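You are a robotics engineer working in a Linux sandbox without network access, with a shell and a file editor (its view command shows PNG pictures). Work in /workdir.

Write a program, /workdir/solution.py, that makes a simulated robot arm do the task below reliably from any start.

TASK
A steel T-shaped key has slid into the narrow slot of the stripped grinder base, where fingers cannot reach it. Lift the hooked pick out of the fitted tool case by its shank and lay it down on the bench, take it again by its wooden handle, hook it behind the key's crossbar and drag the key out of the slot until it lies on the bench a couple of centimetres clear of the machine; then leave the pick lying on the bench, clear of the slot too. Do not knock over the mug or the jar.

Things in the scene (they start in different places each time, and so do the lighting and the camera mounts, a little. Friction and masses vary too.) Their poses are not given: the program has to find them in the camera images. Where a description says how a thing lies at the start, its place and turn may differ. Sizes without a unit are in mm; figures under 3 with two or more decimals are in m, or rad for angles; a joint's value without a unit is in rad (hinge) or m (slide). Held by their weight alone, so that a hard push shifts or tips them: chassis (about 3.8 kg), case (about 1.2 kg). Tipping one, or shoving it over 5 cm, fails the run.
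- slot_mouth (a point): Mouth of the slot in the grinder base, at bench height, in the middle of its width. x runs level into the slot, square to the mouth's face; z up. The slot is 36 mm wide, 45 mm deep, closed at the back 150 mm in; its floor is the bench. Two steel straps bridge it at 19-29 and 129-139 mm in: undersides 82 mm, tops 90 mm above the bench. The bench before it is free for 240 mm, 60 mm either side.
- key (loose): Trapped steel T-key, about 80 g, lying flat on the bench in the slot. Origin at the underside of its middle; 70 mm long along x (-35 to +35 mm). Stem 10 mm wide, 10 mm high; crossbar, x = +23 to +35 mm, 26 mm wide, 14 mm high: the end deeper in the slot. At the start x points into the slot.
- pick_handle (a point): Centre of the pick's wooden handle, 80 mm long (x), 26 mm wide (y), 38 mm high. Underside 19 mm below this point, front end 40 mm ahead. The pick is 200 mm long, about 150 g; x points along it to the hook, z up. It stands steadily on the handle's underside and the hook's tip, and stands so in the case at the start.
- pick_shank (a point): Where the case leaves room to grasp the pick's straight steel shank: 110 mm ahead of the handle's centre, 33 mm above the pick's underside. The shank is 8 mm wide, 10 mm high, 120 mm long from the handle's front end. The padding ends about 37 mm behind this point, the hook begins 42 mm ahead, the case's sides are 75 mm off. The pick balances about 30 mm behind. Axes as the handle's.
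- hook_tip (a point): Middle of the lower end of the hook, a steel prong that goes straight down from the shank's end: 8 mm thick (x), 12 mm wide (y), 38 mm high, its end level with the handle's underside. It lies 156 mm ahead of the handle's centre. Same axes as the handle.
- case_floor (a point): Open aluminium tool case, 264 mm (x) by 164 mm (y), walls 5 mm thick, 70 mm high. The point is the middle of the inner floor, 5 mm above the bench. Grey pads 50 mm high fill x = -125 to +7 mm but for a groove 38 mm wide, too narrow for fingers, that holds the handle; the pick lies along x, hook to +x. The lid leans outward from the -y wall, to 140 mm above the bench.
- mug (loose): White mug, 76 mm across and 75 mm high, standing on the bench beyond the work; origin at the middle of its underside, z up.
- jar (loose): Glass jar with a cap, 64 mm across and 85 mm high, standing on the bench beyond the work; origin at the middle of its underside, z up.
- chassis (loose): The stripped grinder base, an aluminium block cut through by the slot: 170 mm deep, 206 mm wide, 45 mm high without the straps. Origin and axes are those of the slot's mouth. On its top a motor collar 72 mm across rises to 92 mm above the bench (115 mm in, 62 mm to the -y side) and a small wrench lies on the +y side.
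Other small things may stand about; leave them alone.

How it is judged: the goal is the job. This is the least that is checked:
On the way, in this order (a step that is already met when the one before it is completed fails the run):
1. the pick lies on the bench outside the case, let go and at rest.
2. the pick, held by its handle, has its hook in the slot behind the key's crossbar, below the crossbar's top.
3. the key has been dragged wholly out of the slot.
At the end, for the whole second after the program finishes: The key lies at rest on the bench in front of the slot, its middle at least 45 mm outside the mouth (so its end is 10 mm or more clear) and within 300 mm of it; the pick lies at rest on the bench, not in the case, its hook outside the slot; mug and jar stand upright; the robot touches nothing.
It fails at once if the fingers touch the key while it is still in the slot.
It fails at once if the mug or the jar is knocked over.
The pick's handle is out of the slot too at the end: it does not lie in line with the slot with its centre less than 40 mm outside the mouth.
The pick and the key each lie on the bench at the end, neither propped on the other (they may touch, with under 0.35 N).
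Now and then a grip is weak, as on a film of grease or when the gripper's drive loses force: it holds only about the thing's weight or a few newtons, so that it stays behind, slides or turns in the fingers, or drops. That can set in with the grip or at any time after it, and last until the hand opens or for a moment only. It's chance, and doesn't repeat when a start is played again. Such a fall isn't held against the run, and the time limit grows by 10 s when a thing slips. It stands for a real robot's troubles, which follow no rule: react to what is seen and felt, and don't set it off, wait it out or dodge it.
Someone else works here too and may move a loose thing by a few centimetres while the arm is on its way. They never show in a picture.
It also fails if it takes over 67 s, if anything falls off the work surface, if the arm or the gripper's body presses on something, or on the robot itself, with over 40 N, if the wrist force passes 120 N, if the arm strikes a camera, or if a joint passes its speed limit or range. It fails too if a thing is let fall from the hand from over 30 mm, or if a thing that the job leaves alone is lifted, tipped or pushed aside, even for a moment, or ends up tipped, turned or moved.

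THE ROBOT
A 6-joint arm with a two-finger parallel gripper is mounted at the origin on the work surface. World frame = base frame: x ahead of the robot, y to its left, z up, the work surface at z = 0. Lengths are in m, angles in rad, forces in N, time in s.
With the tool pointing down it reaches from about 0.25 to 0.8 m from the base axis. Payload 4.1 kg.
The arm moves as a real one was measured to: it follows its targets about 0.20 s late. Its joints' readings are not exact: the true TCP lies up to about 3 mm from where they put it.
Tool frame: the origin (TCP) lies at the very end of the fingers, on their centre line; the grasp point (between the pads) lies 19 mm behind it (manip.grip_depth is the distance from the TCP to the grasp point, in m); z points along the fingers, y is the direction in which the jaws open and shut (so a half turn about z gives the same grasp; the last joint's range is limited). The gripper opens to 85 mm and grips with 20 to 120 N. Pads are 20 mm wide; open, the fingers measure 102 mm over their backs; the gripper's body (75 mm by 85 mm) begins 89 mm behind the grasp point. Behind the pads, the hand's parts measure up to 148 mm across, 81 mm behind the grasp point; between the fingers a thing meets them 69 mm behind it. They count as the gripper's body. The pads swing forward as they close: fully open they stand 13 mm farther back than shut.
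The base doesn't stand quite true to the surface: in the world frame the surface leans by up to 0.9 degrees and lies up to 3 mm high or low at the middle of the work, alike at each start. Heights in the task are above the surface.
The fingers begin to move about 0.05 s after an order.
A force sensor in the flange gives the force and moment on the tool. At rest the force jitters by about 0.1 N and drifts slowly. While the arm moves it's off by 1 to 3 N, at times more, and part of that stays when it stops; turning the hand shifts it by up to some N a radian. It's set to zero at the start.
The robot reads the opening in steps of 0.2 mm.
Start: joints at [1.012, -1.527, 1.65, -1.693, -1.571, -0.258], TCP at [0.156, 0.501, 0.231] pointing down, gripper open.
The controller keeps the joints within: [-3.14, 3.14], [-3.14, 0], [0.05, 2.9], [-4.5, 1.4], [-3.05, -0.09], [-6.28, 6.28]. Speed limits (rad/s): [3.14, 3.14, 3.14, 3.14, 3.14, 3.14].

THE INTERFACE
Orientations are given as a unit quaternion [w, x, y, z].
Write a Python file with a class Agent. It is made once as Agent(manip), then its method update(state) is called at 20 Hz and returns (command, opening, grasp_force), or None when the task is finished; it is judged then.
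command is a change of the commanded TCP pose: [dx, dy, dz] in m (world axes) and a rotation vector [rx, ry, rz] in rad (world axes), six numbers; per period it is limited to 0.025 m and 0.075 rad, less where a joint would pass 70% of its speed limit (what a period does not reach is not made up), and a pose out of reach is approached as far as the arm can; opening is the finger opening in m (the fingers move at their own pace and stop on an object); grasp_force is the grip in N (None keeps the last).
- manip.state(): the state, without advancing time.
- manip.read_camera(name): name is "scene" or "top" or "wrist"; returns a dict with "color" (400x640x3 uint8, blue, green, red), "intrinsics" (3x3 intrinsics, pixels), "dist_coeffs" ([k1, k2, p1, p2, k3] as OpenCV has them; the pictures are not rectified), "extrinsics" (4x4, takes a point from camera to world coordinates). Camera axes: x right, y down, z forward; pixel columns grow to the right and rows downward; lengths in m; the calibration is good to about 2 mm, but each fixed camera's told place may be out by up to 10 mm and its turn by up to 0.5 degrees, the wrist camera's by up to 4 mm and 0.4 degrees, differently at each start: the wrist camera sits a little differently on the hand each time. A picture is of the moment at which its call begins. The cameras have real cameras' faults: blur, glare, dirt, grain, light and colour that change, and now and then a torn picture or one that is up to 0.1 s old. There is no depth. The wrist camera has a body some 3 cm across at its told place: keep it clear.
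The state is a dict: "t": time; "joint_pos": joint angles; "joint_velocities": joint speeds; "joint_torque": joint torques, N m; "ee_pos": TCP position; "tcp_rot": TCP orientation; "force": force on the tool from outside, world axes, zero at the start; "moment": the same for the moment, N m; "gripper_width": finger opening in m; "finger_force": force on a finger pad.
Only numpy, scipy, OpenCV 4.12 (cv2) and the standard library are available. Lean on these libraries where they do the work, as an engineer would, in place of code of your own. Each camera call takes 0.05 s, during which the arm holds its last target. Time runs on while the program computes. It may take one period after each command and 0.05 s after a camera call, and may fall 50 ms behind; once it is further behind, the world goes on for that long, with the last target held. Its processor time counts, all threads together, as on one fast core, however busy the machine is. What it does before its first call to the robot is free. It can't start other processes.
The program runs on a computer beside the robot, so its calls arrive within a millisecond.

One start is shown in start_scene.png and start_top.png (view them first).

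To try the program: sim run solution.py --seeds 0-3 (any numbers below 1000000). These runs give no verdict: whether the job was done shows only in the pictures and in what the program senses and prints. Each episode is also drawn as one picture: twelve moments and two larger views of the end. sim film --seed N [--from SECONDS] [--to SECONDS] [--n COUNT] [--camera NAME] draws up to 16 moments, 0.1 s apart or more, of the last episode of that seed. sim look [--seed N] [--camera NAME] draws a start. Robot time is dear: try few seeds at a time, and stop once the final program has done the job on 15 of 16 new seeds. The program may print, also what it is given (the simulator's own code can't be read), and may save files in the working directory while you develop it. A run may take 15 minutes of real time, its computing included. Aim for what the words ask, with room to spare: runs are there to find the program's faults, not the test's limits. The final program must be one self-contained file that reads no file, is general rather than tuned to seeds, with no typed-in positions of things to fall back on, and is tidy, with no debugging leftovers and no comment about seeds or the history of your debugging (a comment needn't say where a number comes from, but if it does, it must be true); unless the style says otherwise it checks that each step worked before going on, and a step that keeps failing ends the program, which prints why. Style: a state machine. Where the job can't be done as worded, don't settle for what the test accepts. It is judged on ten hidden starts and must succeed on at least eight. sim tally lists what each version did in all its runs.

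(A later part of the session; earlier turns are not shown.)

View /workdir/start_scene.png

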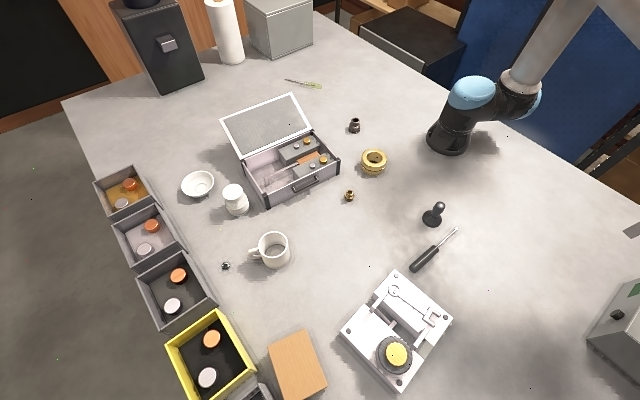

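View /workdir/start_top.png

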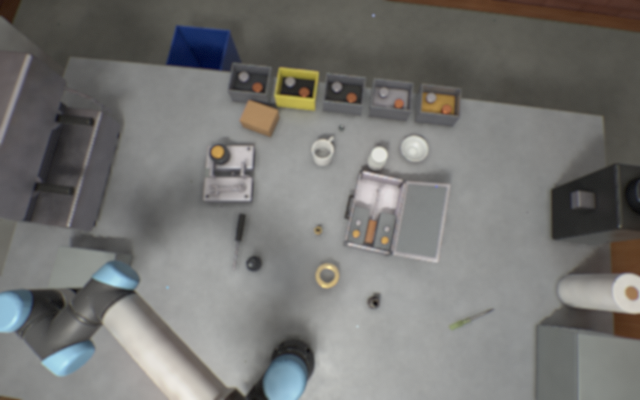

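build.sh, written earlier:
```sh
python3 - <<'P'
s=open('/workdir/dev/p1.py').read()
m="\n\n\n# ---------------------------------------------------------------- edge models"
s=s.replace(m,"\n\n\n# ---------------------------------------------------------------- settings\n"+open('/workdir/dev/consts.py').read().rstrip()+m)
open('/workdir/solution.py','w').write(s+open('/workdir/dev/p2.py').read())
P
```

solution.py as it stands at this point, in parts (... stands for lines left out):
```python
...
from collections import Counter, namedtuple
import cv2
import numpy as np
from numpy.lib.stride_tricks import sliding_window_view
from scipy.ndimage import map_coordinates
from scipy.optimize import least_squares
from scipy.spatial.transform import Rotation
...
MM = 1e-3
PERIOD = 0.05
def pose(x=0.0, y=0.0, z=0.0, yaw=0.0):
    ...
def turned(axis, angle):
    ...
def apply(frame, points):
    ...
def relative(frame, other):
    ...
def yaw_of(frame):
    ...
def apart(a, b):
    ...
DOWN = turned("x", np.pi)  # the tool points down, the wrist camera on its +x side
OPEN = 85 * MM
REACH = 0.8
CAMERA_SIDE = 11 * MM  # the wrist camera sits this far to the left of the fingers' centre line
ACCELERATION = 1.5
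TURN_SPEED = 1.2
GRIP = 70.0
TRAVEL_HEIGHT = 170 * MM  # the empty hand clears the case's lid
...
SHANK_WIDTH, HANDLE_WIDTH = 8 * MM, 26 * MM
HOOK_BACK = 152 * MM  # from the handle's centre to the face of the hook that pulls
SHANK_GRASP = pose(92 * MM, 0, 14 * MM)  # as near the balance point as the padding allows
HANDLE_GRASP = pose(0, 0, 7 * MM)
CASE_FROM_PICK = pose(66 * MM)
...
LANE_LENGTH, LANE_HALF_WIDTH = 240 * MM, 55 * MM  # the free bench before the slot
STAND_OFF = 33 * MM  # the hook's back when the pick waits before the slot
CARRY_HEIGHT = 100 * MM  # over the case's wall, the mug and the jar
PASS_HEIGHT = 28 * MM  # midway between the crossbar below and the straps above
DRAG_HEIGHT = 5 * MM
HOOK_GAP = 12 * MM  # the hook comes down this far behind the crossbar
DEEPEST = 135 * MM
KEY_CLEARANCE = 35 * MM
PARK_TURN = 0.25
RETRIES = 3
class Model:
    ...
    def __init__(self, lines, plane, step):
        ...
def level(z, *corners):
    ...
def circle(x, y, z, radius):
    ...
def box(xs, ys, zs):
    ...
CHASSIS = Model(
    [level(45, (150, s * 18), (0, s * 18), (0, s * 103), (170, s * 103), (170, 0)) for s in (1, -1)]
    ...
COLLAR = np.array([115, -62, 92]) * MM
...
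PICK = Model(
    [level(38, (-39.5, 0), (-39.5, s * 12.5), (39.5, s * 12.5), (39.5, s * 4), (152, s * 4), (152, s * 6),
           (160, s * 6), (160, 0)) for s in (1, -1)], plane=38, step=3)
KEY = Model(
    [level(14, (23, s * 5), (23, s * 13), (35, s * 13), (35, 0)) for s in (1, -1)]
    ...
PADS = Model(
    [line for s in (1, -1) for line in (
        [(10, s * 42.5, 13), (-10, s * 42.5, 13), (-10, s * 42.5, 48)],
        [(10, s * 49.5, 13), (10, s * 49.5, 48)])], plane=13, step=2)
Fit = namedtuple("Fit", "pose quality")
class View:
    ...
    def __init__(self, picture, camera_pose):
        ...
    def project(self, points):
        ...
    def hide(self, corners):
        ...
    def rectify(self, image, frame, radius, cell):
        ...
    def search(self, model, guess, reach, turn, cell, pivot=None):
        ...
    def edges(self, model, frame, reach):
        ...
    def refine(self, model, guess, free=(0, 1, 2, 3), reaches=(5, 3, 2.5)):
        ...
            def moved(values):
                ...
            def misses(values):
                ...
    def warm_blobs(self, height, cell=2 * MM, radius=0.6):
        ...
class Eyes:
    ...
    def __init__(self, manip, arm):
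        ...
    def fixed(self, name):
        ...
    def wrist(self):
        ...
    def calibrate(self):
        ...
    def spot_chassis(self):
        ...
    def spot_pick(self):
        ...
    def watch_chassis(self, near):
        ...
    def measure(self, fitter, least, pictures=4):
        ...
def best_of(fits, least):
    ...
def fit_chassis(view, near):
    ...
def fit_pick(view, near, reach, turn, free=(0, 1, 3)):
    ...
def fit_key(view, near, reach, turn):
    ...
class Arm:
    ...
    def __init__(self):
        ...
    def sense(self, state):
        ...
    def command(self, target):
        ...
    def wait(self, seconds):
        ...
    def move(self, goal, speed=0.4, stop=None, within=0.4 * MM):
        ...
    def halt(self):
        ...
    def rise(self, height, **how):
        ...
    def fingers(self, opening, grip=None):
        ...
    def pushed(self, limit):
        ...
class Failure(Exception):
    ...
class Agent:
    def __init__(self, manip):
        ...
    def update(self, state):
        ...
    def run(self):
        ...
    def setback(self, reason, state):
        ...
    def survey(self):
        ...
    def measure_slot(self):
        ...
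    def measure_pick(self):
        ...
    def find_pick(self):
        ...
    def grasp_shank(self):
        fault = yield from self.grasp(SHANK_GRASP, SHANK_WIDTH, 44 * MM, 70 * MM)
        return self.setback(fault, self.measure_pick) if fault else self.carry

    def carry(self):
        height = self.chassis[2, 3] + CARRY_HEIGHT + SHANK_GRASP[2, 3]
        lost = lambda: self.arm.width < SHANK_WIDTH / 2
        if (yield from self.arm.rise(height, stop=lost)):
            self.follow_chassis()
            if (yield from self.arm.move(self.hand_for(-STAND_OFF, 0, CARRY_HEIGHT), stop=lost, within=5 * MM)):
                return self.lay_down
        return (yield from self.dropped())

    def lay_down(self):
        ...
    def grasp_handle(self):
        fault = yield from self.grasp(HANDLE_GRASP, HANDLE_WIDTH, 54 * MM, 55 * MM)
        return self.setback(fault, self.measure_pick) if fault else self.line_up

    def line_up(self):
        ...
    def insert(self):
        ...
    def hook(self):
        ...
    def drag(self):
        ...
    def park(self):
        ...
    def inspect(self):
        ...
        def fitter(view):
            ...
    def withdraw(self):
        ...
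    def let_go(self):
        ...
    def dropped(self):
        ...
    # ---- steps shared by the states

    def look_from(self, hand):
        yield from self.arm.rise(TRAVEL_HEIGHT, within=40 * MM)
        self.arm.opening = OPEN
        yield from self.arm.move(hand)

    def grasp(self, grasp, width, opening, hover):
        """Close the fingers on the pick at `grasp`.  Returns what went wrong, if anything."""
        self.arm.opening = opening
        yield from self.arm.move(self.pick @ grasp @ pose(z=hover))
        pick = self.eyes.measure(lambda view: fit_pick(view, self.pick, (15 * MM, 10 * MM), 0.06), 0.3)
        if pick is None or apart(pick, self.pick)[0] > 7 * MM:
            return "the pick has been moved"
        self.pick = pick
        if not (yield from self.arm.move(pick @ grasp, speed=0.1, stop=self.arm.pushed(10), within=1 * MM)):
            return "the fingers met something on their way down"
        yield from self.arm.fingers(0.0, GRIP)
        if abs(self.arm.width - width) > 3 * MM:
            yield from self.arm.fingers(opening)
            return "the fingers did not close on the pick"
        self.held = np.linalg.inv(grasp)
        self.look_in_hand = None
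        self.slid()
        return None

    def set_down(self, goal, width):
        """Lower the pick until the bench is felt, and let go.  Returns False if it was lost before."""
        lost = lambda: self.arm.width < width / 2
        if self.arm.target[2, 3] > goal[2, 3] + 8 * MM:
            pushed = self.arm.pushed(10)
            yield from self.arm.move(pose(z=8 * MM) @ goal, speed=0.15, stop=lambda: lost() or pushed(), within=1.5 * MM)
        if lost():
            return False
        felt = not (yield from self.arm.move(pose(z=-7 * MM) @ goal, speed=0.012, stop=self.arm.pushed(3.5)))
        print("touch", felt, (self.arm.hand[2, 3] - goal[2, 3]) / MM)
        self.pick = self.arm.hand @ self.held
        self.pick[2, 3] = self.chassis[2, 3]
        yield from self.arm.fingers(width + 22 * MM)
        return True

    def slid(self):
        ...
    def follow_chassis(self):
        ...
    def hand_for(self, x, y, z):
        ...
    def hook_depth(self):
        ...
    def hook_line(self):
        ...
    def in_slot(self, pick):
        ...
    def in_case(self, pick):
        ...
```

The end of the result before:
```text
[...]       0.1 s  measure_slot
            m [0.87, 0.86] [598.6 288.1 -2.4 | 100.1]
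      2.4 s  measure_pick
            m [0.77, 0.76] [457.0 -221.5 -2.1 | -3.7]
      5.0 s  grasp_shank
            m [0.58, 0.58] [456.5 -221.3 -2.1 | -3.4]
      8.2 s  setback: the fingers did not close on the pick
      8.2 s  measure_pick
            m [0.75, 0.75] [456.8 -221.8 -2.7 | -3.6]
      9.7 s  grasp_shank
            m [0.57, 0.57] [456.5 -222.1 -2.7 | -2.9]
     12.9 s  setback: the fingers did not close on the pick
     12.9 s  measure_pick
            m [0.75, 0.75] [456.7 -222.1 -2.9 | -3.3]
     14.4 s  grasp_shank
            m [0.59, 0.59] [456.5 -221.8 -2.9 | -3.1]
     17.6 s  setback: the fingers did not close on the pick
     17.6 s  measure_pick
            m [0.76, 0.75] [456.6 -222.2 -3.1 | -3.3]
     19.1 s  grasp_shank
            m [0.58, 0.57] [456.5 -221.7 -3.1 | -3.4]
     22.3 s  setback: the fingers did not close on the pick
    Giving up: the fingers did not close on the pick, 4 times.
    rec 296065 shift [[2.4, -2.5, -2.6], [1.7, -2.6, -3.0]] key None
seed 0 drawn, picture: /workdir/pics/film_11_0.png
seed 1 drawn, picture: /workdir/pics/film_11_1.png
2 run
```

```bash
cd /workdir; python3 - <<'E'
import pickle,numpy as np,cv2
np.set_printoptions(precision=3,suppress=True,linewidth=200)
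fr,log=pickle.load(open('r/301742.pk','rb'))
for st,p in log:
    if 6<st['t']<8.4: print('%.2f'%st['t'],st['ee_pos'],st['force'].round(1),'%.4f %.1f'%(st['gripper_width'],st['finger_force']))
w=[f for f in fr if f['name']=='wrist']
cv2.imwrite('pics/t.png',np.hstack([cv2.resize(w[i]['color'],None,fx=1.5,fy=1.5) for i in(4,6)]))
E
```

View /workdir/pics/t.png

```text
6.05 [ 0.459 -0.412  0.086] [ 6.  -8.5 -0.1] 0.0439 0.0
6.25 [ 0.459 -0.412  0.086] [ 6.1 -8.2 -0.4] 0.0439 0.0
6.30 [ 0.459 -0.412  0.086] [ 5.9 -8.3  0.3] 0.0439 0.0
6.35 [ 0.459 -0.412  0.084] [ 6.3 -8.2  0.9] 0.0439 0.0
6.40 [ 0.459 -0.412  0.082] [ 5.9 -8.7  0.2] 0.0439 0.0
6.45 [ 0.459 -0.412  0.079] [ 5.9 -8.   0.3] 0.0439 0.0
6.50 [ 0.459 -0.412  0.075] [ 5.1 -8.8  0.1] 0.0439 0.0
6.55 [ 0.459 -0.412  0.071] [ 5.  -8.9 -0.1] 0.0439 0.0
6.60 [ 0.46  -0.412  0.066] [ 5.9 -9.2  0.2] 0.0439 0.0
6.65 [ 0.46  -0.412  0.062] [ 6.7 -8.6 -0.3] 0.0439 0.0
6.70 [ 0.46  -0.412  0.057] [ 7.3 -8.1  0.2] 0.0439 0.0
6.75 [ 0.46  -0.412  0.053] [ 5.8 -8.4  0.4] 0.0439 0.0
6.80 [ 0.46  -0.412  0.048] [ 5.3 -8.4 -0.3] 0.0439 0.0
6.85 [ 0.461 -0.412  0.043] [ 6.9 -8.2  0.4] 0.0439 0.0
6.90 [ 0.461 -0.413  0.039] [ 5.6 -8.9  2.3] 0.0439 0.0
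6.95 [ 0.461 -0.413  0.034] [ 5.4 -8.8  0.6] 0.0439 0.0
7.00 [ 0.461 -0.413  0.03 ] [ 5.8 -8.3 -0.4] 0.0439 0.0
7.05 [ 0.461 -0.413  0.025] [ 5.8 -9.   0.1] 0.0439 0.0
7.10 [ 0.461 -0.413  0.022] [ 5.9 -7.7  0. ] 0.0439 0.0
7.15 [ 0.461 -0.412  0.02 ] [ 6.  -8.3  0.3] 0.0439 0.0
7.20 [ 0.462 -0.412  0.018] [ 6.4 -7.6 -0.5] 0.0439 0.0
7.25 [ 0.462 -0.413  0.017] [ 6.4 -8.3 -1.2] 0.0439 0.0
7.30 [ 0.462 -0.413  0.017] [ 6.6 -8.8 -0.6] 0.0439 0.0
7.35 [ 0.462 -0.413  0.016] [ 6.6 -8.6 -0.2] 0.0439 0.0
7.40 [ 0.462 -0.413  0.016] [ 6.4 -8.9 -0.3] 0.0381 0.0
7.45 [ 0.462 -0.413  0.016] [ 6.6 -9.1 -0.5] 0.0306 0.0
7.50 [ 0.462 -0.413  0.016] [ 6.7 -9.1 -0.4] 0.0230 0.0
7.55 [ 0.462 -0.413  0.016] [ 6.7 -8.7 -0.2] 0.0156 0.0
7.60 [ 0.462 -0.413  0.016] [  5.5 -12.3   0.8] 0.0081 0.7
7.65 [ 0.462 -0.413  0.016] [ 6.8 -8.6  1.5] 0.0033 72.9
7.70 [ 0.462 -0.413  0.016] [ 6.5 -8.3  2.8] 0.0033 73.1
7.75 [ 0.462 -0.413  0.016] [ 6.4 -8.1  2.6] 0.0033 73.1
7.80 [ 0.462 -0.413  0.016] [ 6.7 -8.   2.8] 0.0033 73.1
7.85 [ 0.462 -0.413  0.016] [ 7.  -8.4 -0.5] 0.0093 0.0
7.90 [ 0.462 -0.413  0.016] [ 6.9 -8.3 -0.2] 0.0168 0.0
7.95 [ 0.462 -0.413  0.016] [ 7.1 -8.4 -0.1] 0.0242 0.0
8.00 [ 0.462 -0.413  0.016] [ 7.  -8.3 -0. ] 0.0317 0.0
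8.05 [ 0.462 -0.413  0.016] [ 7.1 -8.2 -0.2] 0.0393 0.0
8.10 [ 0.462 -0.413  0.016] [ 7.3 -8.1  0.1] 0.0438 0.0
8.15 [ 0.462 -0.413  0.016] [ 7.  -8.2  0. ] 0.0439 0.0
8.20 [ 0.462 -0.413  0.016] [ 7.2 -8.5 -0.2] 0.0439 0.0
8.25 [ 0.462 -0.413  0.016] [ 7.1 -8.6  0.1] 0.0439 0.0
8.30 [ 0.462 -0.413  0.016] [ 7.1 -8.5 -0.5] 0.0439 0.0
8.35 [ 0.462 -0.412  0.017] [ 6.  -9.4 -0.9] 0.0439 0.0
```

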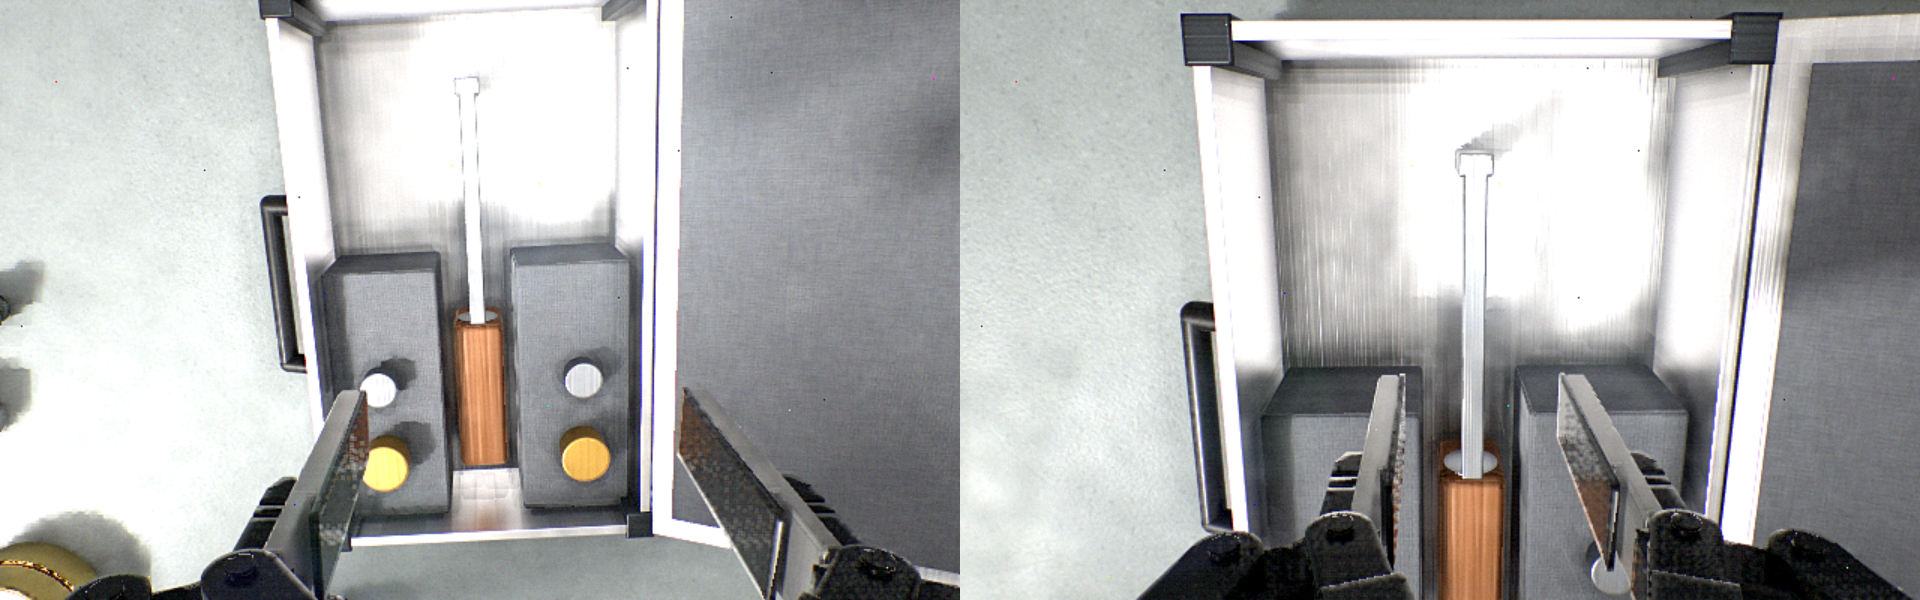

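```bash
cd /workdir; python3 - <<'E'
s=open('dev/p2.py').read()
s=s.replace("""        yield from self.arm.fingers(0.0, GRIP)
        if abs(self.arm.width - width) > 3 * MM:""","""        yield from self.arm.fingers(0.0, grip)
        print("width", self.arm.width)
        if not -5 * MM < self.arm.width - width < 2 * MM:  # the fingers give a little""")
s=s.replace("def grasp(self, grasp, width, opening, hover)","def grasp(self, grasp, width, grip, opening, hover)")
s=s.replace("SHANK_WIDTH, 44 * MM","SHANK_WIDTH, 40.0, 44 * MM").replace("HANDLE_WIDTH, 54 * MM","HANDLE_WIDTH, 60.0, 54 * MM")
s=s.replace("self.arm.width < SHANK_WIDTH / 2","self.arm.width < 2 * MM").replace("self.arm.width < width / 2","self.arm.width < 2 * MM")
open('dev/p2.py','w').write(s)
E
cat > dev/go.sh <<'E'
cd /workdir; sh dev/build.sh; cat solution.py dev/rec_tail.py > dev/rec.py; sim run dev/rec.py --seeds $1
E
sh dev/go.sh 0-1
```

```text
seed 0: stopped at 34.97 s: the program stopped with an error, or used up its computing time (34.97 s, 0.27 s of it while the program computed)
  peaks (forces smoothed over 0.04 s; joint_speed as a share of its limit): {'wrist_N': 67.7, 'joint_speed': 0.37}
  printed:
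    Traceback (most recent call last):
      File "/workdir/dev/rec.py", line 773, in update
        pickle.dump((s.M.frames,s.log),open('/workdir/r/'+name+'.pk','wb'))
        ~~~~~~~~~~~^^^^^^^^^^^^^^^^^^^^^^^^^^^^^^^^^^^^^^^^^^^^^^^^^^^^^^^^
    OSError: [Errno 27] File too large
      0.0 s  survey
      0.1 s  measure_slot
            m [0.8, 0.79] [460.9 95.2 -2.0 | 72.4]
      2.4 s  measure_pick
            m [0.61, 0.63] [369.1 -390.5 1.6 | -13.6]
      4.9 s  grasp_shank
            m [0.49, 0.49] [371.5 -390.6 1.6 | -13.7]
    width 0.005363
      7.9 s  carry
     10.5 s  lay_down
    touch True 1.5587987327036843
     13.1 s  measure_slot
            m [0.71, 0.71] [460.8 95.2 -2.1 | 72.3]
            m [0.83, 0.83] [476.3 150.6 -2.1 | 73.8]
     14.9 s  measure_pick
            m [0.68, 0.68] [404.7 -81.6 -2.0 | 72.4]
     16.3 s  grasp_handle
            m [0.57, 0.58] [404.9 -81.1 -2.0 | 72.4]
     18.5 s  setback: the fingers met something on their way down
     18.5 s  measure_pick
            m [0.68, 0.68] [404.4 -81.8 -2.0 | 72.7]
     20.1 s  grasp_handle
            m [0.58, 0.58] [404.5 -80.9 -2.0 | 71.9]
    width 0.023355
     22.8 s  line_up
     23.5 s  insert
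     26.3 s  hook
     27.4 s  drag
     30.6 s  park
    touch True 2.4875482115565033
     32.9 s  inspect
            m [0.68, 0.69] [404.2 -75.0 -2.1 | 86.6]
            m [0.72, 0.7] [436.4 26.5 -2.1 | 72.3]
    Done: the key lies 38 mm clear of the machine.
    rec 301742 shift [[2.6, 1.2, -3.0], [2.3, 1.2, -3.0], [2.3, 1.2, -3.1]] key [-72.8 2.4 -0.0 | -0.0]
seed 1: stopped at 31.15 s: the program stopped with an error, or used up its computing time (31.15 s)
  peaks (forces smoothed over 0.04 s; joint_speed as a share of its limit): {'wrist_N': 48.2, 'joint_speed': 0.33}
  printed:
    Traceback (most recent call last):
      File "/workdir/dev/rec.py", line 773, in update
        pickle.dump((s.M.frames,s.log),open('/workdir/r/'+name+'.pk','wb'))
        ~~~~~~~~~~~^^^^^^^^^^^^^^^^^^^^^^^^^^^^^^^^^^^^^^^^^^^^^^^^^^^^^^^^
    OSError: [Errno 27] File too large
      0.0 s  survey
      0.1 s  measure_slot
            m [0.87, 0.86] [598.6 288.1 -2.4 | 100.1]
      2.4 s  measure_pick
            m [0.77, 0.76] [457.0 -221.5 -2.1 | -3.7]
      5.0 s  grasp_shank
            m [0.58, 0.58] [456.5 -221.3 -2.1 | -3.4]
    width 0.0057090000000000005
      7.8 s  carry
     10.6 s  lay_down
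    touch True 19.168701471749877
     13.0 s  measure_slot
            m [0.81, 0.81] [598.7 287.8 -2.6 | 100.2]
            m [0.88, 0.85] [590.6 333.8 -2.6 | 99.4]
     14.8 s  measure_pick
            m [0.78, 0.78] [632.6 100.0 -2.4 | 98.9]
     16.1 s  grasp_handle
            m [0.52, 0.52] [632.5 100.8 -2.4 | 98.9]
    width 0.023182
     18.9 s  line_up
     19.8 s  insert
     22.4 s  hook
     23.6 s  drag
     26.6 s  park
    touch True 0.7127321490571101
     29.0 s  inspect
            m [0.82, 0.81] [632.1 111.2 -2.6 | 115.0]
            m [0.77, 0.78] [611.5 217.9 -2.6 | 99.5]
    Done: the key lies 36 mm clear of the machine.
    rec 296065 shift [[2.4, -2.5, -2.6], [1.7, -2.6, -3.0], [1.7, -2.6, -2.9]] key [-71.0 -0.3 0.0 | -0.7]
seed 0 drawn, picture: /workdir/pics/film_13_0.png
seed 1 drawn, picture: /workdir/pics/film_13_1.png
2 run
```

View /workdir/pics/film_13_1.png

```bash
cd /workdir; ls -la r; python3 - <<'E'
s=open('dev/rec_tail.py').read()
s=s.replace("""            pickle.dump((s.M.frames,s.log),open('/workdir/r/'+name+'.pk','wb'))""","""            for f in s.M.frames: f['color']=cv2.imencode('.jpg',f['color'],[1,96,cv2.IMWRITE_JPEG_SAMPLING_FACTOR,cv2.IMWRITE_JPEG_SAMPLING_FACTOR_444])[1]
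            pickle.dump((s.M.frames,s.log),open('/workdir/r/'+name+'.pk','wb'))""")
open('dev/rec_tail.py','w').write(s)
E
cat > dev/ld.py <<'E'
import pickle,numpy as np,cv2,sys
sys.path.insert(0,'/workdir')
from solution import *
np.set_printoptions(precision=2,suppress=True,linewidth=200)
def load(n):
    fr,log=pickle.load(open(f'/workdir/r/{n}.pk','rb'))
    for f in fr: f['color']=cv2.imdecode(f['color'],1); f['t']=f['state']['t']
    return fr,log
def dump(log,a,b,k=1):
    for st,p in log[::k]:
        if a<=st['t']<=b: print('%.2f'%st['t'],st['ee_pos']*1e3,'cmd z %.1f'%(p[2,3]*1e3),st['force'],st['moment'],'%.1f %.0f'%(st['gripper_width']*1e3,st['finger_force']))
def sheet(fs,out='/workdir/pics/t.png',n=3,k=1):
    ims=[]
    for f in fs:
        im=cv2.resize(f['color'],None,fx=k,fy=k); cv2.putText(im,'%.2f'%f['t'],(5,20),0,.7,(0,0,255),2); ims.append(im)
    while len(ims)%n: ims.append(0*ims[0])
    cv2.imwrite(out,np.vstack([np.hstack(ims[i:i+n]) for i in range(0,len(ims),n)]))
def eyes_view(f):
    a=Arm();a.sense(f['state'])
    class M:
        def read_camera(s,n): return f
    e=Eyes(M(),a);e.mount_shifts=f['shift']
    return (e.wrist() if f['name']=='wrist' else e.fixed(f['name'])),a
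E
rm r/*; sh dev/go.sh 0-1 | grep -v ' m \['
```

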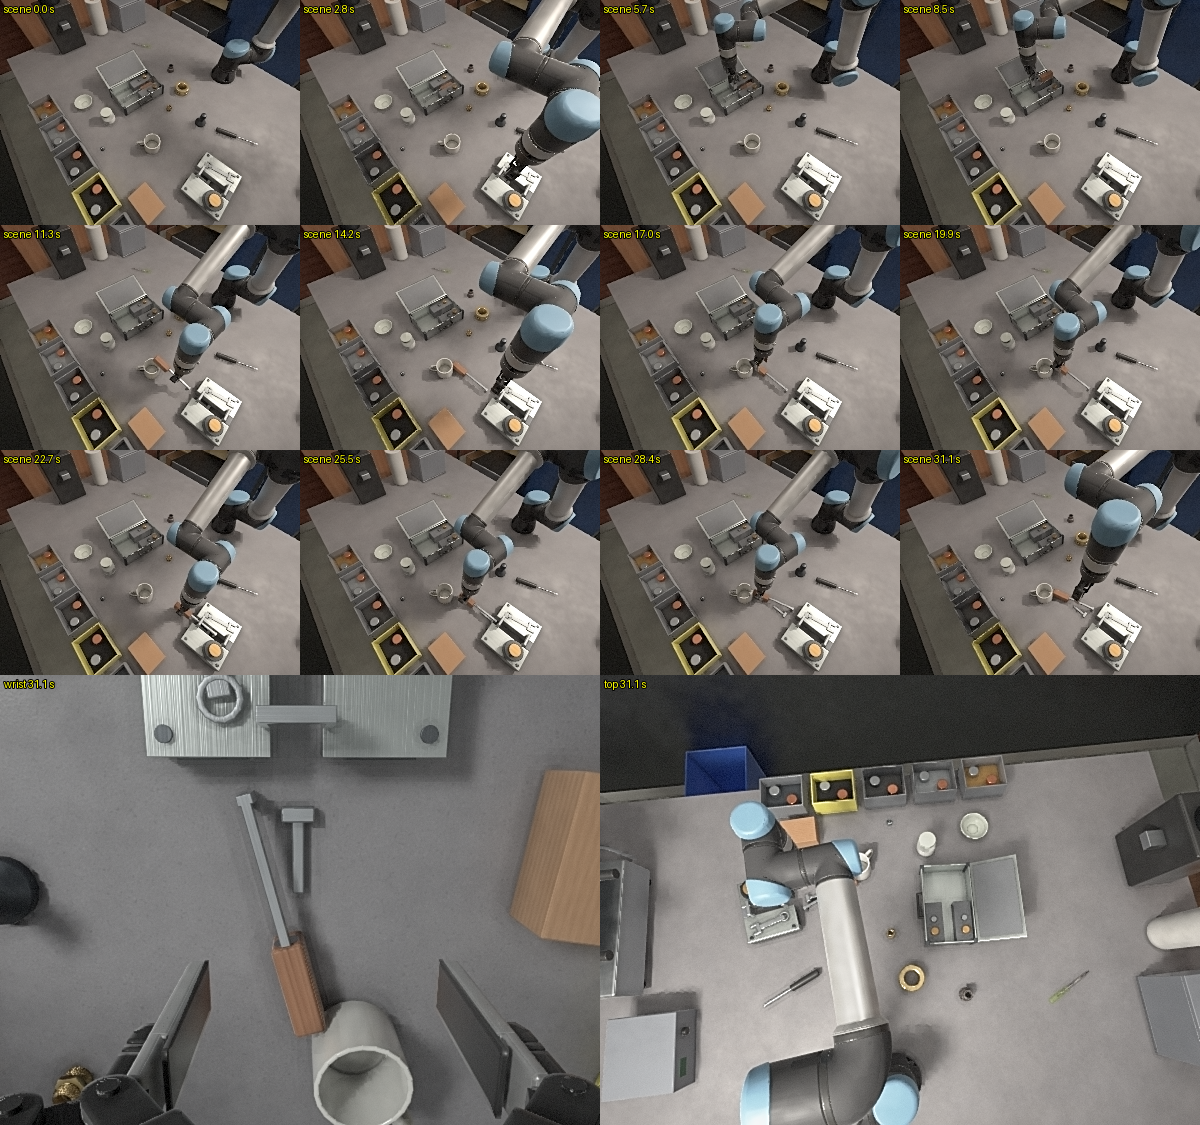

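```text
total 131080
drwxr-xr-x 2 agent agent     4096 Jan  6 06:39 .
drwxr-xr-x 7 agent agent     4096 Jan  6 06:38 ..
-rw-r--r-- 1 agent agent 67108864 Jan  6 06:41 296065.pk
-rw-r--r-- 1 agent agent 67108864 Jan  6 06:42 301742.pk
seed 0: ran (36.31 s, 0.06 s of it while the program computed)
  peaks (forces smoothed over 0.04 s; joint_speed as a share of its limit): {'wrist_N': 67.46, 'joint_speed': 0.37}
  printed:
      0.0 s  survey
      0.1 s  measure_slot
      2.4 s  measure_pick
      4.8 s  grasp_shank
    width 0.005363
      7.7 s  carry
     10.2 s  lay_down
    touch True 1.529415335874678
     12.8 s  measure_slot
     14.7 s  measure_pick
     16.1 s  grasp_handle
     18.2 s  setback: the fingers met something on their way down
     18.2 s  measure_pick
     19.8 s  grasp_handle
    width 0.023355
     22.5 s  line_up
     23.2 s  insert
     26.0 s  hook
     27.1 s  drag
     30.3 s  park
    touch True 0.5554582979466057
     32.8 s  inspect
    Done: the key lies 35 mm clear of the machine.
    rec 301742 shift [[2.6, 1.2, -3.0], [2.3, 1.2, -3.0], [2.4, 1.2, -3.0]] key [-70.4 2.7 0.0 | -0.3]
seed 1: ran (32.6 s, 0.15 s of it while the program computed)
  peaks (forces smoothed over 0.04 s; joint_speed as a share of its limit): {'wrist_N': 48.2, 'joint_speed': 0.33}
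  printed:
      0.0 s  survey
      0.1 s  measure_slot
      2.4 s  measure_pick
      5.0 s  grasp_shank
    width 0.0057090000000000005
      7.8 s  carry
     10.6 s  lay_down
    touch True 19.168701471749877
     13.0 s  measure_slot
     14.8 s  measure_pick
     16.1 s  grasp_handle
    width 0.023182
     18.9 s  line_up
     19.8 s  insert
     22.4 s  hook
     23.6 s  drag
     26.6 s  park
    touch True 0.7127321490571101
     29.0 s  inspect
    Done: the key lies 36 mm clear of the machine.
    rec 296065 shift [[2.4, -2.5, -2.6], [1.7, -2.6, -3.0], [1.7, -2.6, -2.9]] key [-71.1 -0.2 0.0 | -0.5]
seed 0 drawn, picture: /workdir/pics/film_15_0.png
seed 1 drawn, picture: /workdir/pics/film_15_1.png
2 run
```

```bash
cd /workdir; python3 - <<'E'
import sys; sys.path.insert(0,'dev')
from ld import *
fs=[]
for n,ts,ab in(('301742',(2,10.2,14.5,16,17,32.5+2),[(11,12.3),(17.4,18)]),('296065',(2,10.6,14.5,16,17,30.5),[(10.8,12.6)])):
    fr,log=load(n); w=[f for f in fr if f['name']=='wrist']
    fs+=[min(w,key=lambda f:abs(f['t']-t)) for t in ts]
    for a,b in ab: dump(log,a,b); print()
sheet(fs)
E
```

View /workdir/pics/t.png

```text
11.00 [433.28   6.42  51.13] cmd z 23.5 [ 0.27  0.13 -2.86] [ 0.24 -0.15  0.03] 5.4 43
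11.05 [433.15   6.5   43.96] cmd z 20.0 [ 0.89  0.51 -1.7 ] [ 0.14 -0.04 -0.01] 5.4 43
11.10 [433.03   6.53  37.14] cmd z 20.0 [-0.32 -1.01 -2.6 ] [ 0.05 -0.01  0.  ] 5.4 43
11.15 [432.84   6.58  31.43] cmd z 20.0 [-0.8   0.3  -3.11] [ 0.05  0.01 -0.  ] 5.4 43
11.20 [432.7    6.62  27.3 ] cmd z 20.0 [-0.94  0.88 -2.89] [ 0.03  0.01 -0.  ] 5.4 43
11.25 [432.64   6.64  24.56] cmd z 20.0 [-0.72  0.22 -1.84] [ 0.04  0.04 -0.  ] 5.4 43
11.30 [432.69   6.62  22.85] cmd z 20.0 [-0.98 -0.04 -1.52] [ 0.03  0.03 -0.  ] 5.4 43
11.35 [432.67   6.63  21.75] cmd z 20.0 [-1.12  0.57 -1.96] [0.04 0.03 0.02] 5.4 43
11.40 [432.65   6.64  21.02] cmd z 20.0 [-0.63  0.23 -1.44] [ 0.03  0.01 -0.  ] 5.4 43
11.45 [432.66   6.64  20.59] cmd z 19.4 [-0.49  0.31 -1.92] [0.02 0.01 0.01] 5.4 43
11.50 [432.67   6.64  20.27] cmd z 18.8 [-0.54  0.44 -2.07] [ 0.03 -0.01 -0.01] 5.4 43
11.55 [432.69   6.63  19.93] cmd z 18.2 [-0.12  0.76 -1.49] [ 0.03  0.   -0.  ] 5.4 43
11.60 [432.69   6.63  19.52] cmd z 17.6 [-0.54  0.5  -1.24] [ 0.04  0.02 -0.  ] 5.4 43
11.65 [432.7    6.63  19.04] cmd z 17.0 [-0.3   0.55 -0.88] [ 0.04  0.01 -0.  ] 5.4 43
11.70 [432.69   6.63  18.52] cmd z 16.4 [-0.16  0.14 -1.45] [ 0.04 -0.01  0.  ] 5.4 43
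11.75 [432.69   6.64  17.97] cmd z 15.8 [ 0.13 -0.35 -1.29] [ 0.03 -0.01 -0.01] 5.4 43
11.80 [432.69   6.64  17.41] cmd z 15.2 [ 0.47  0.42 -1.37] [ 0.04 -0.03 -0.  ] 5.4 43
11.85 [432.69   6.64  16.83] cmd z 14.6 [-0.04 -0.12 -1.52] [ 0.04 -0.03 -0.02] 5.4 43
11.90 [432.69   6.64  16.24] cmd z 14.0 [ 0.81 -0.01 -1.75] [ 0.03 -0.03 -0.01] 5.4 43
11.95 [432.69   6.64  15.64] cmd z 13.4 [ 1.02  0.16 -1.86] [ 0.04 -0.02 -0.01] 5.4 43
12.00 [432.69   6.64  15.05] cmd z 12.8 [ 0.31 -0.08 -1.86] [ 0.01 -0.01 -0.  ] 5.4 43
12.05 [432.69   6.64  14.46] cmd z 12.2 [-0.27  0.06 -2.08] [ 0.04 -0.01  0.01] 5.4 43
12.10 [432.69   6.64  13.85] cmd z 11.6 [-0.25 -0.22 -1.21] [-0.    0.02 -0.  ] 5.4 43
12.15 [432.88   6.56  13.4 ] cmd z 11.0 [-0.79 -0.22  9.76] [ 0.03  0.39 -0.  ] 5.4 44
12.20 [433.3    6.44  13.26] cmd z 13.4 [-5.    1.3  22.49] [ 0.42  1.5  -0.  ] 5.4 45
12.25 [433.62   6.35  13.28] cmd z 13.4 [-4.92  1.56 21.29] [ 0.4   1.44 -0.  ] 5.4 45
12.30 [433.55   6.37  13.35] cmd z 13.4 [-2.5   0.89 12.72] [0.17 0.58 0.01] 5.4 44

17.40 [404.9  -81.57  60.05] cmd z 55.4 [-0.56 -0.1   0.06] [-0.    0.03  0.01] 54.0 0
17.45 [404.97 -81.62  59.67] cmd z 50.8 [-0.84 -0.57  0.2 ] [-0.04  0.04  0.01] 54.0 0
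17.50 [405.03 -81.64  58.22] cmd z 46.2 [-0.54 -0.59 -0.18] [-0.05  0.02  0.01] 54.0 0
17.55 [405.05 -81.62  55.8 ] cmd z 41.7 [-0.36  0.6  -0.67] [-0.    0.03  0.01] 54.0 0
17.60 [405.1  -81.6   52.65] cmd z 37.1 [-0.71  0.62 -1.19] [-0.01  0.02 -0.  ] 54.0 0
17.65 [405.12 -81.59  48.96] cmd z 32.5 [-0.34  0.11 -0.74] [-0.03  0.02  0.  ] 54.0 0
17.70 [405.14 -81.57  44.93] cmd z 27.9 [-0.99  0.91  0.18] [ 0.04  0.02 -0.01] 54.0 0
17.75 [405.16 -81.54  40.68] cmd z 23.3 [-0.87  0.7   0.08] [ 0.02  0.01 -0.  ] 54.0 0
17.80 [405.19 -81.51  36.31] cmd z 18.7 [-0.17  0.46  0.63] [ 0.01  0.02 -0.  ] 54.0 0
17.85 [405.25 -81.52  31.89] cmd z 14.2 [-6.42  3.36 22.13] [ 0.25  0.96 -0.04] 54.0 12
17.90 [407.27 -82.67  29.32] cmd z 31.9 [-14.72   6.51  77.82] [ 0.49  1.87 -0.04] 54.0 35
17.95 [408.5  -83.43  28.23] cmd z 31.9 [-7.86  5.04 46.56] [0.69 1.01 0.03] 54.0 19
18.00 [406.07 -81.92  26.86] cmd z 31.9 [-1.3   1.51 -1.29] [0.1  0.14 0.01] 54.0 0

10.80 [614.8  195.99 111.14] cmd z 101.0 [ 1.94  1.98 -0.79] [ 0.06 -0.01 -0.04] 5.7 41
10.85 [614.94 196.22 109.86] cmd z 93.9 [ 1.79  3.03 -0.05] [ 0.05 -0.02 -0.04] 5.7 41
10.90 [615.01 196.37 106.94] cmd z 86.8 [ 2.04  2.46 -0.08] [ 0.04 -0.01 -0.03] 5.7 41
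10.95 [615.07 196.45 102.65] cmd z 79.7 [ 1.81  2.97 -0.02] [ 0.04  0.01 -0.02] 5.7 41
11.00 [615.07 196.5   97.34] cmd z 72.7 [ 2.07  1.55 -1.06] [ 0.04 -0.   -0.03] 5.7 41
11.05 [615.08 196.53  91.35] cmd z 65.6 [ 1.38  2.39 -0.13] [ 0.06  0.01 -0.04] 5.7 41
11.10 [615.07 196.55  84.88] cmd z 58.5 [ 1.33  2.35 -1.45] [ 0.04  0.   -0.01] 5.7 41
11.15 [615.18 196.57  78.36] cmd z 51.4 [1.8  3.16 5.23] [-0.11  0.04 -0.06] 5.7 42
11.20 [615.44 196.69  71.97] cmd z 44.3 [0.06 4.31 6.24] [ 0.17  0.17 -0.05] 5.7 42
11.25 [615.47 196.74  65.18] cmd z 37.3 [1.34 4.52 5.51] [ 0.04  0.12 -0.05] 5.7 42
11.30 [615.48 196.74  58.22] cmd z 30.2 [0.9  4.88 5.3 ] [ 0.    0.1  -0.07] 5.7 43
11.35 [615.49 196.73  51.21] cmd z 23.1 [1.61 4.91 4.58] [-0.    0.1  -0.07] 5.7 43
11.40 [615.49 196.72  44.17] cmd z 19.6 [0.8  3.15 4.77] [-0.16  0.14 -0.07] 5.7 43
11.45 [615.38 196.69  37.35] cmd z 19.6 [0.52 3.47 4.78] [-0.06  0.31 -0.15] 5.7 44
11.50 [616.97 196.53  33.83] cmd z 19.6 [-1.26 -4.09 46.74] [-1.68  0.77 -0.16] 5.7 48
11.55 [618.32 196.21  31.42] cmd z 33.8 [ 2.12 -5.27 50.44] [-1.73 -0.23 -0.05] 5.7 48
11.60 [618.56 196.11  30.13] cmd z 33.8 [ 1.57 -1.9  18.04] [-0.62 -0.22 -0.22] 5.7 45
11.65 [616.91 196.36  29.1 ] cmd z 33.8 [2.13 1.35 7.13] [ 0.52 -0.02 -0.06] 5.7 44
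11.70 [616.6  196.71  29.98] cmd z 33.8 [1.27 3.14 3.01] [ 0.69  0.08 -0.03] 5.7 43
11.75 [616.6  196.67  31.07] cmd z 33.8 [ 2.03  2.93 -0.62] [ 0.17  0.04 -0.05] 5.7 43
11.80 [616.61 196.57  31.85] cmd z 33.8 [ 1.44  2.1  -2.02] [ 0.03  0.02 -0.01] 5.7 43
11.85 [616.67 196.55  32.45] cmd z 33.8 [ 1.49  1.47 -1.13] [ 0.03  0.   -0.04] 5.7 43
11.90 [616.74 196.54  32.9 ] cmd z 33.2 [ 1.83  2.02 -1.52] [ 0.04  0.01 -0.03] 5.7 43
11.95 [616.81 196.54  33.15] cmd z 32.6 [ 1.89  1.63 -1.56] [ 0.03  0.02 -0.01] 5.7 43
12.00 [616.82 196.54  33.16] cmd z 32.0 [ 2.25  1.36 -1.9 ] [ 0.04  0.02 -0.03] 5.7 43
12.05 [616.81 196.54  32.95] cmd z 31.4 [ 2.01  1.52 -1.43] [ 0.04 -0.   -0.03] 5.7 43
12.10 [616.78 196.54  32.61] cmd z 30.8 [ 2.17  1.88 -1.72] [ 0.04  0.01 -0.03] 5.7 43
12.15 [616.75 196.54  32.18] cmd z 30.2 [ 2.06  1.87 -1.65] [ 0.03  0.02 -0.03] 5.7 43
12.20 [616.71 196.54  31.67] cmd z 29.7 [ 2.04  2.39 -1.69] [ 0.05  0.01 -0.03] 5.7 43
12.25 [616.7  196.53  31.16] cmd z 29.1 [1.91 2.13 0.26] [ 0.02  0.02 -0.03] 5.7 43
12.30 [616.78 196.52  30.75] cmd z 28.5 [1.77 1.68 3.19] [-0.03  0.06 -0.03] 5.7 43
12.35 [616.89 196.49  30.37] cmd z 30.7 [1.86 0.52 4.69] [-0.07  0.09 -0.02] 5.7 44
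12.40 [616.97 196.46  30.19] cmd z 30.7 [1.51 0.49 5.33] [-0.07  0.13  0.  ] 5.7 44
12.45 [616.97 196.51  30.33] cmd z 30.7 [1.37 1.54 4.49] [ 0.17  0.13 -0.01] 5.7 44
12.50 [616.95 196.57  30.5 ] cmd z 30.7 [1.5  2.55 3.31] [ 0.31  0.06 -0.03] 5.7 43
12.55 [616.91 196.62  30.61] cmd z 30.7 [1.7  2.71 2.68] [ 0.38  0.02 -0.02] 5.7 43
12.60 [616.88 196.64  30.69] cmd z 30.7 [1.54 3.   2.33] [ 0.41  0.02 -0.03] 5.7 43
```

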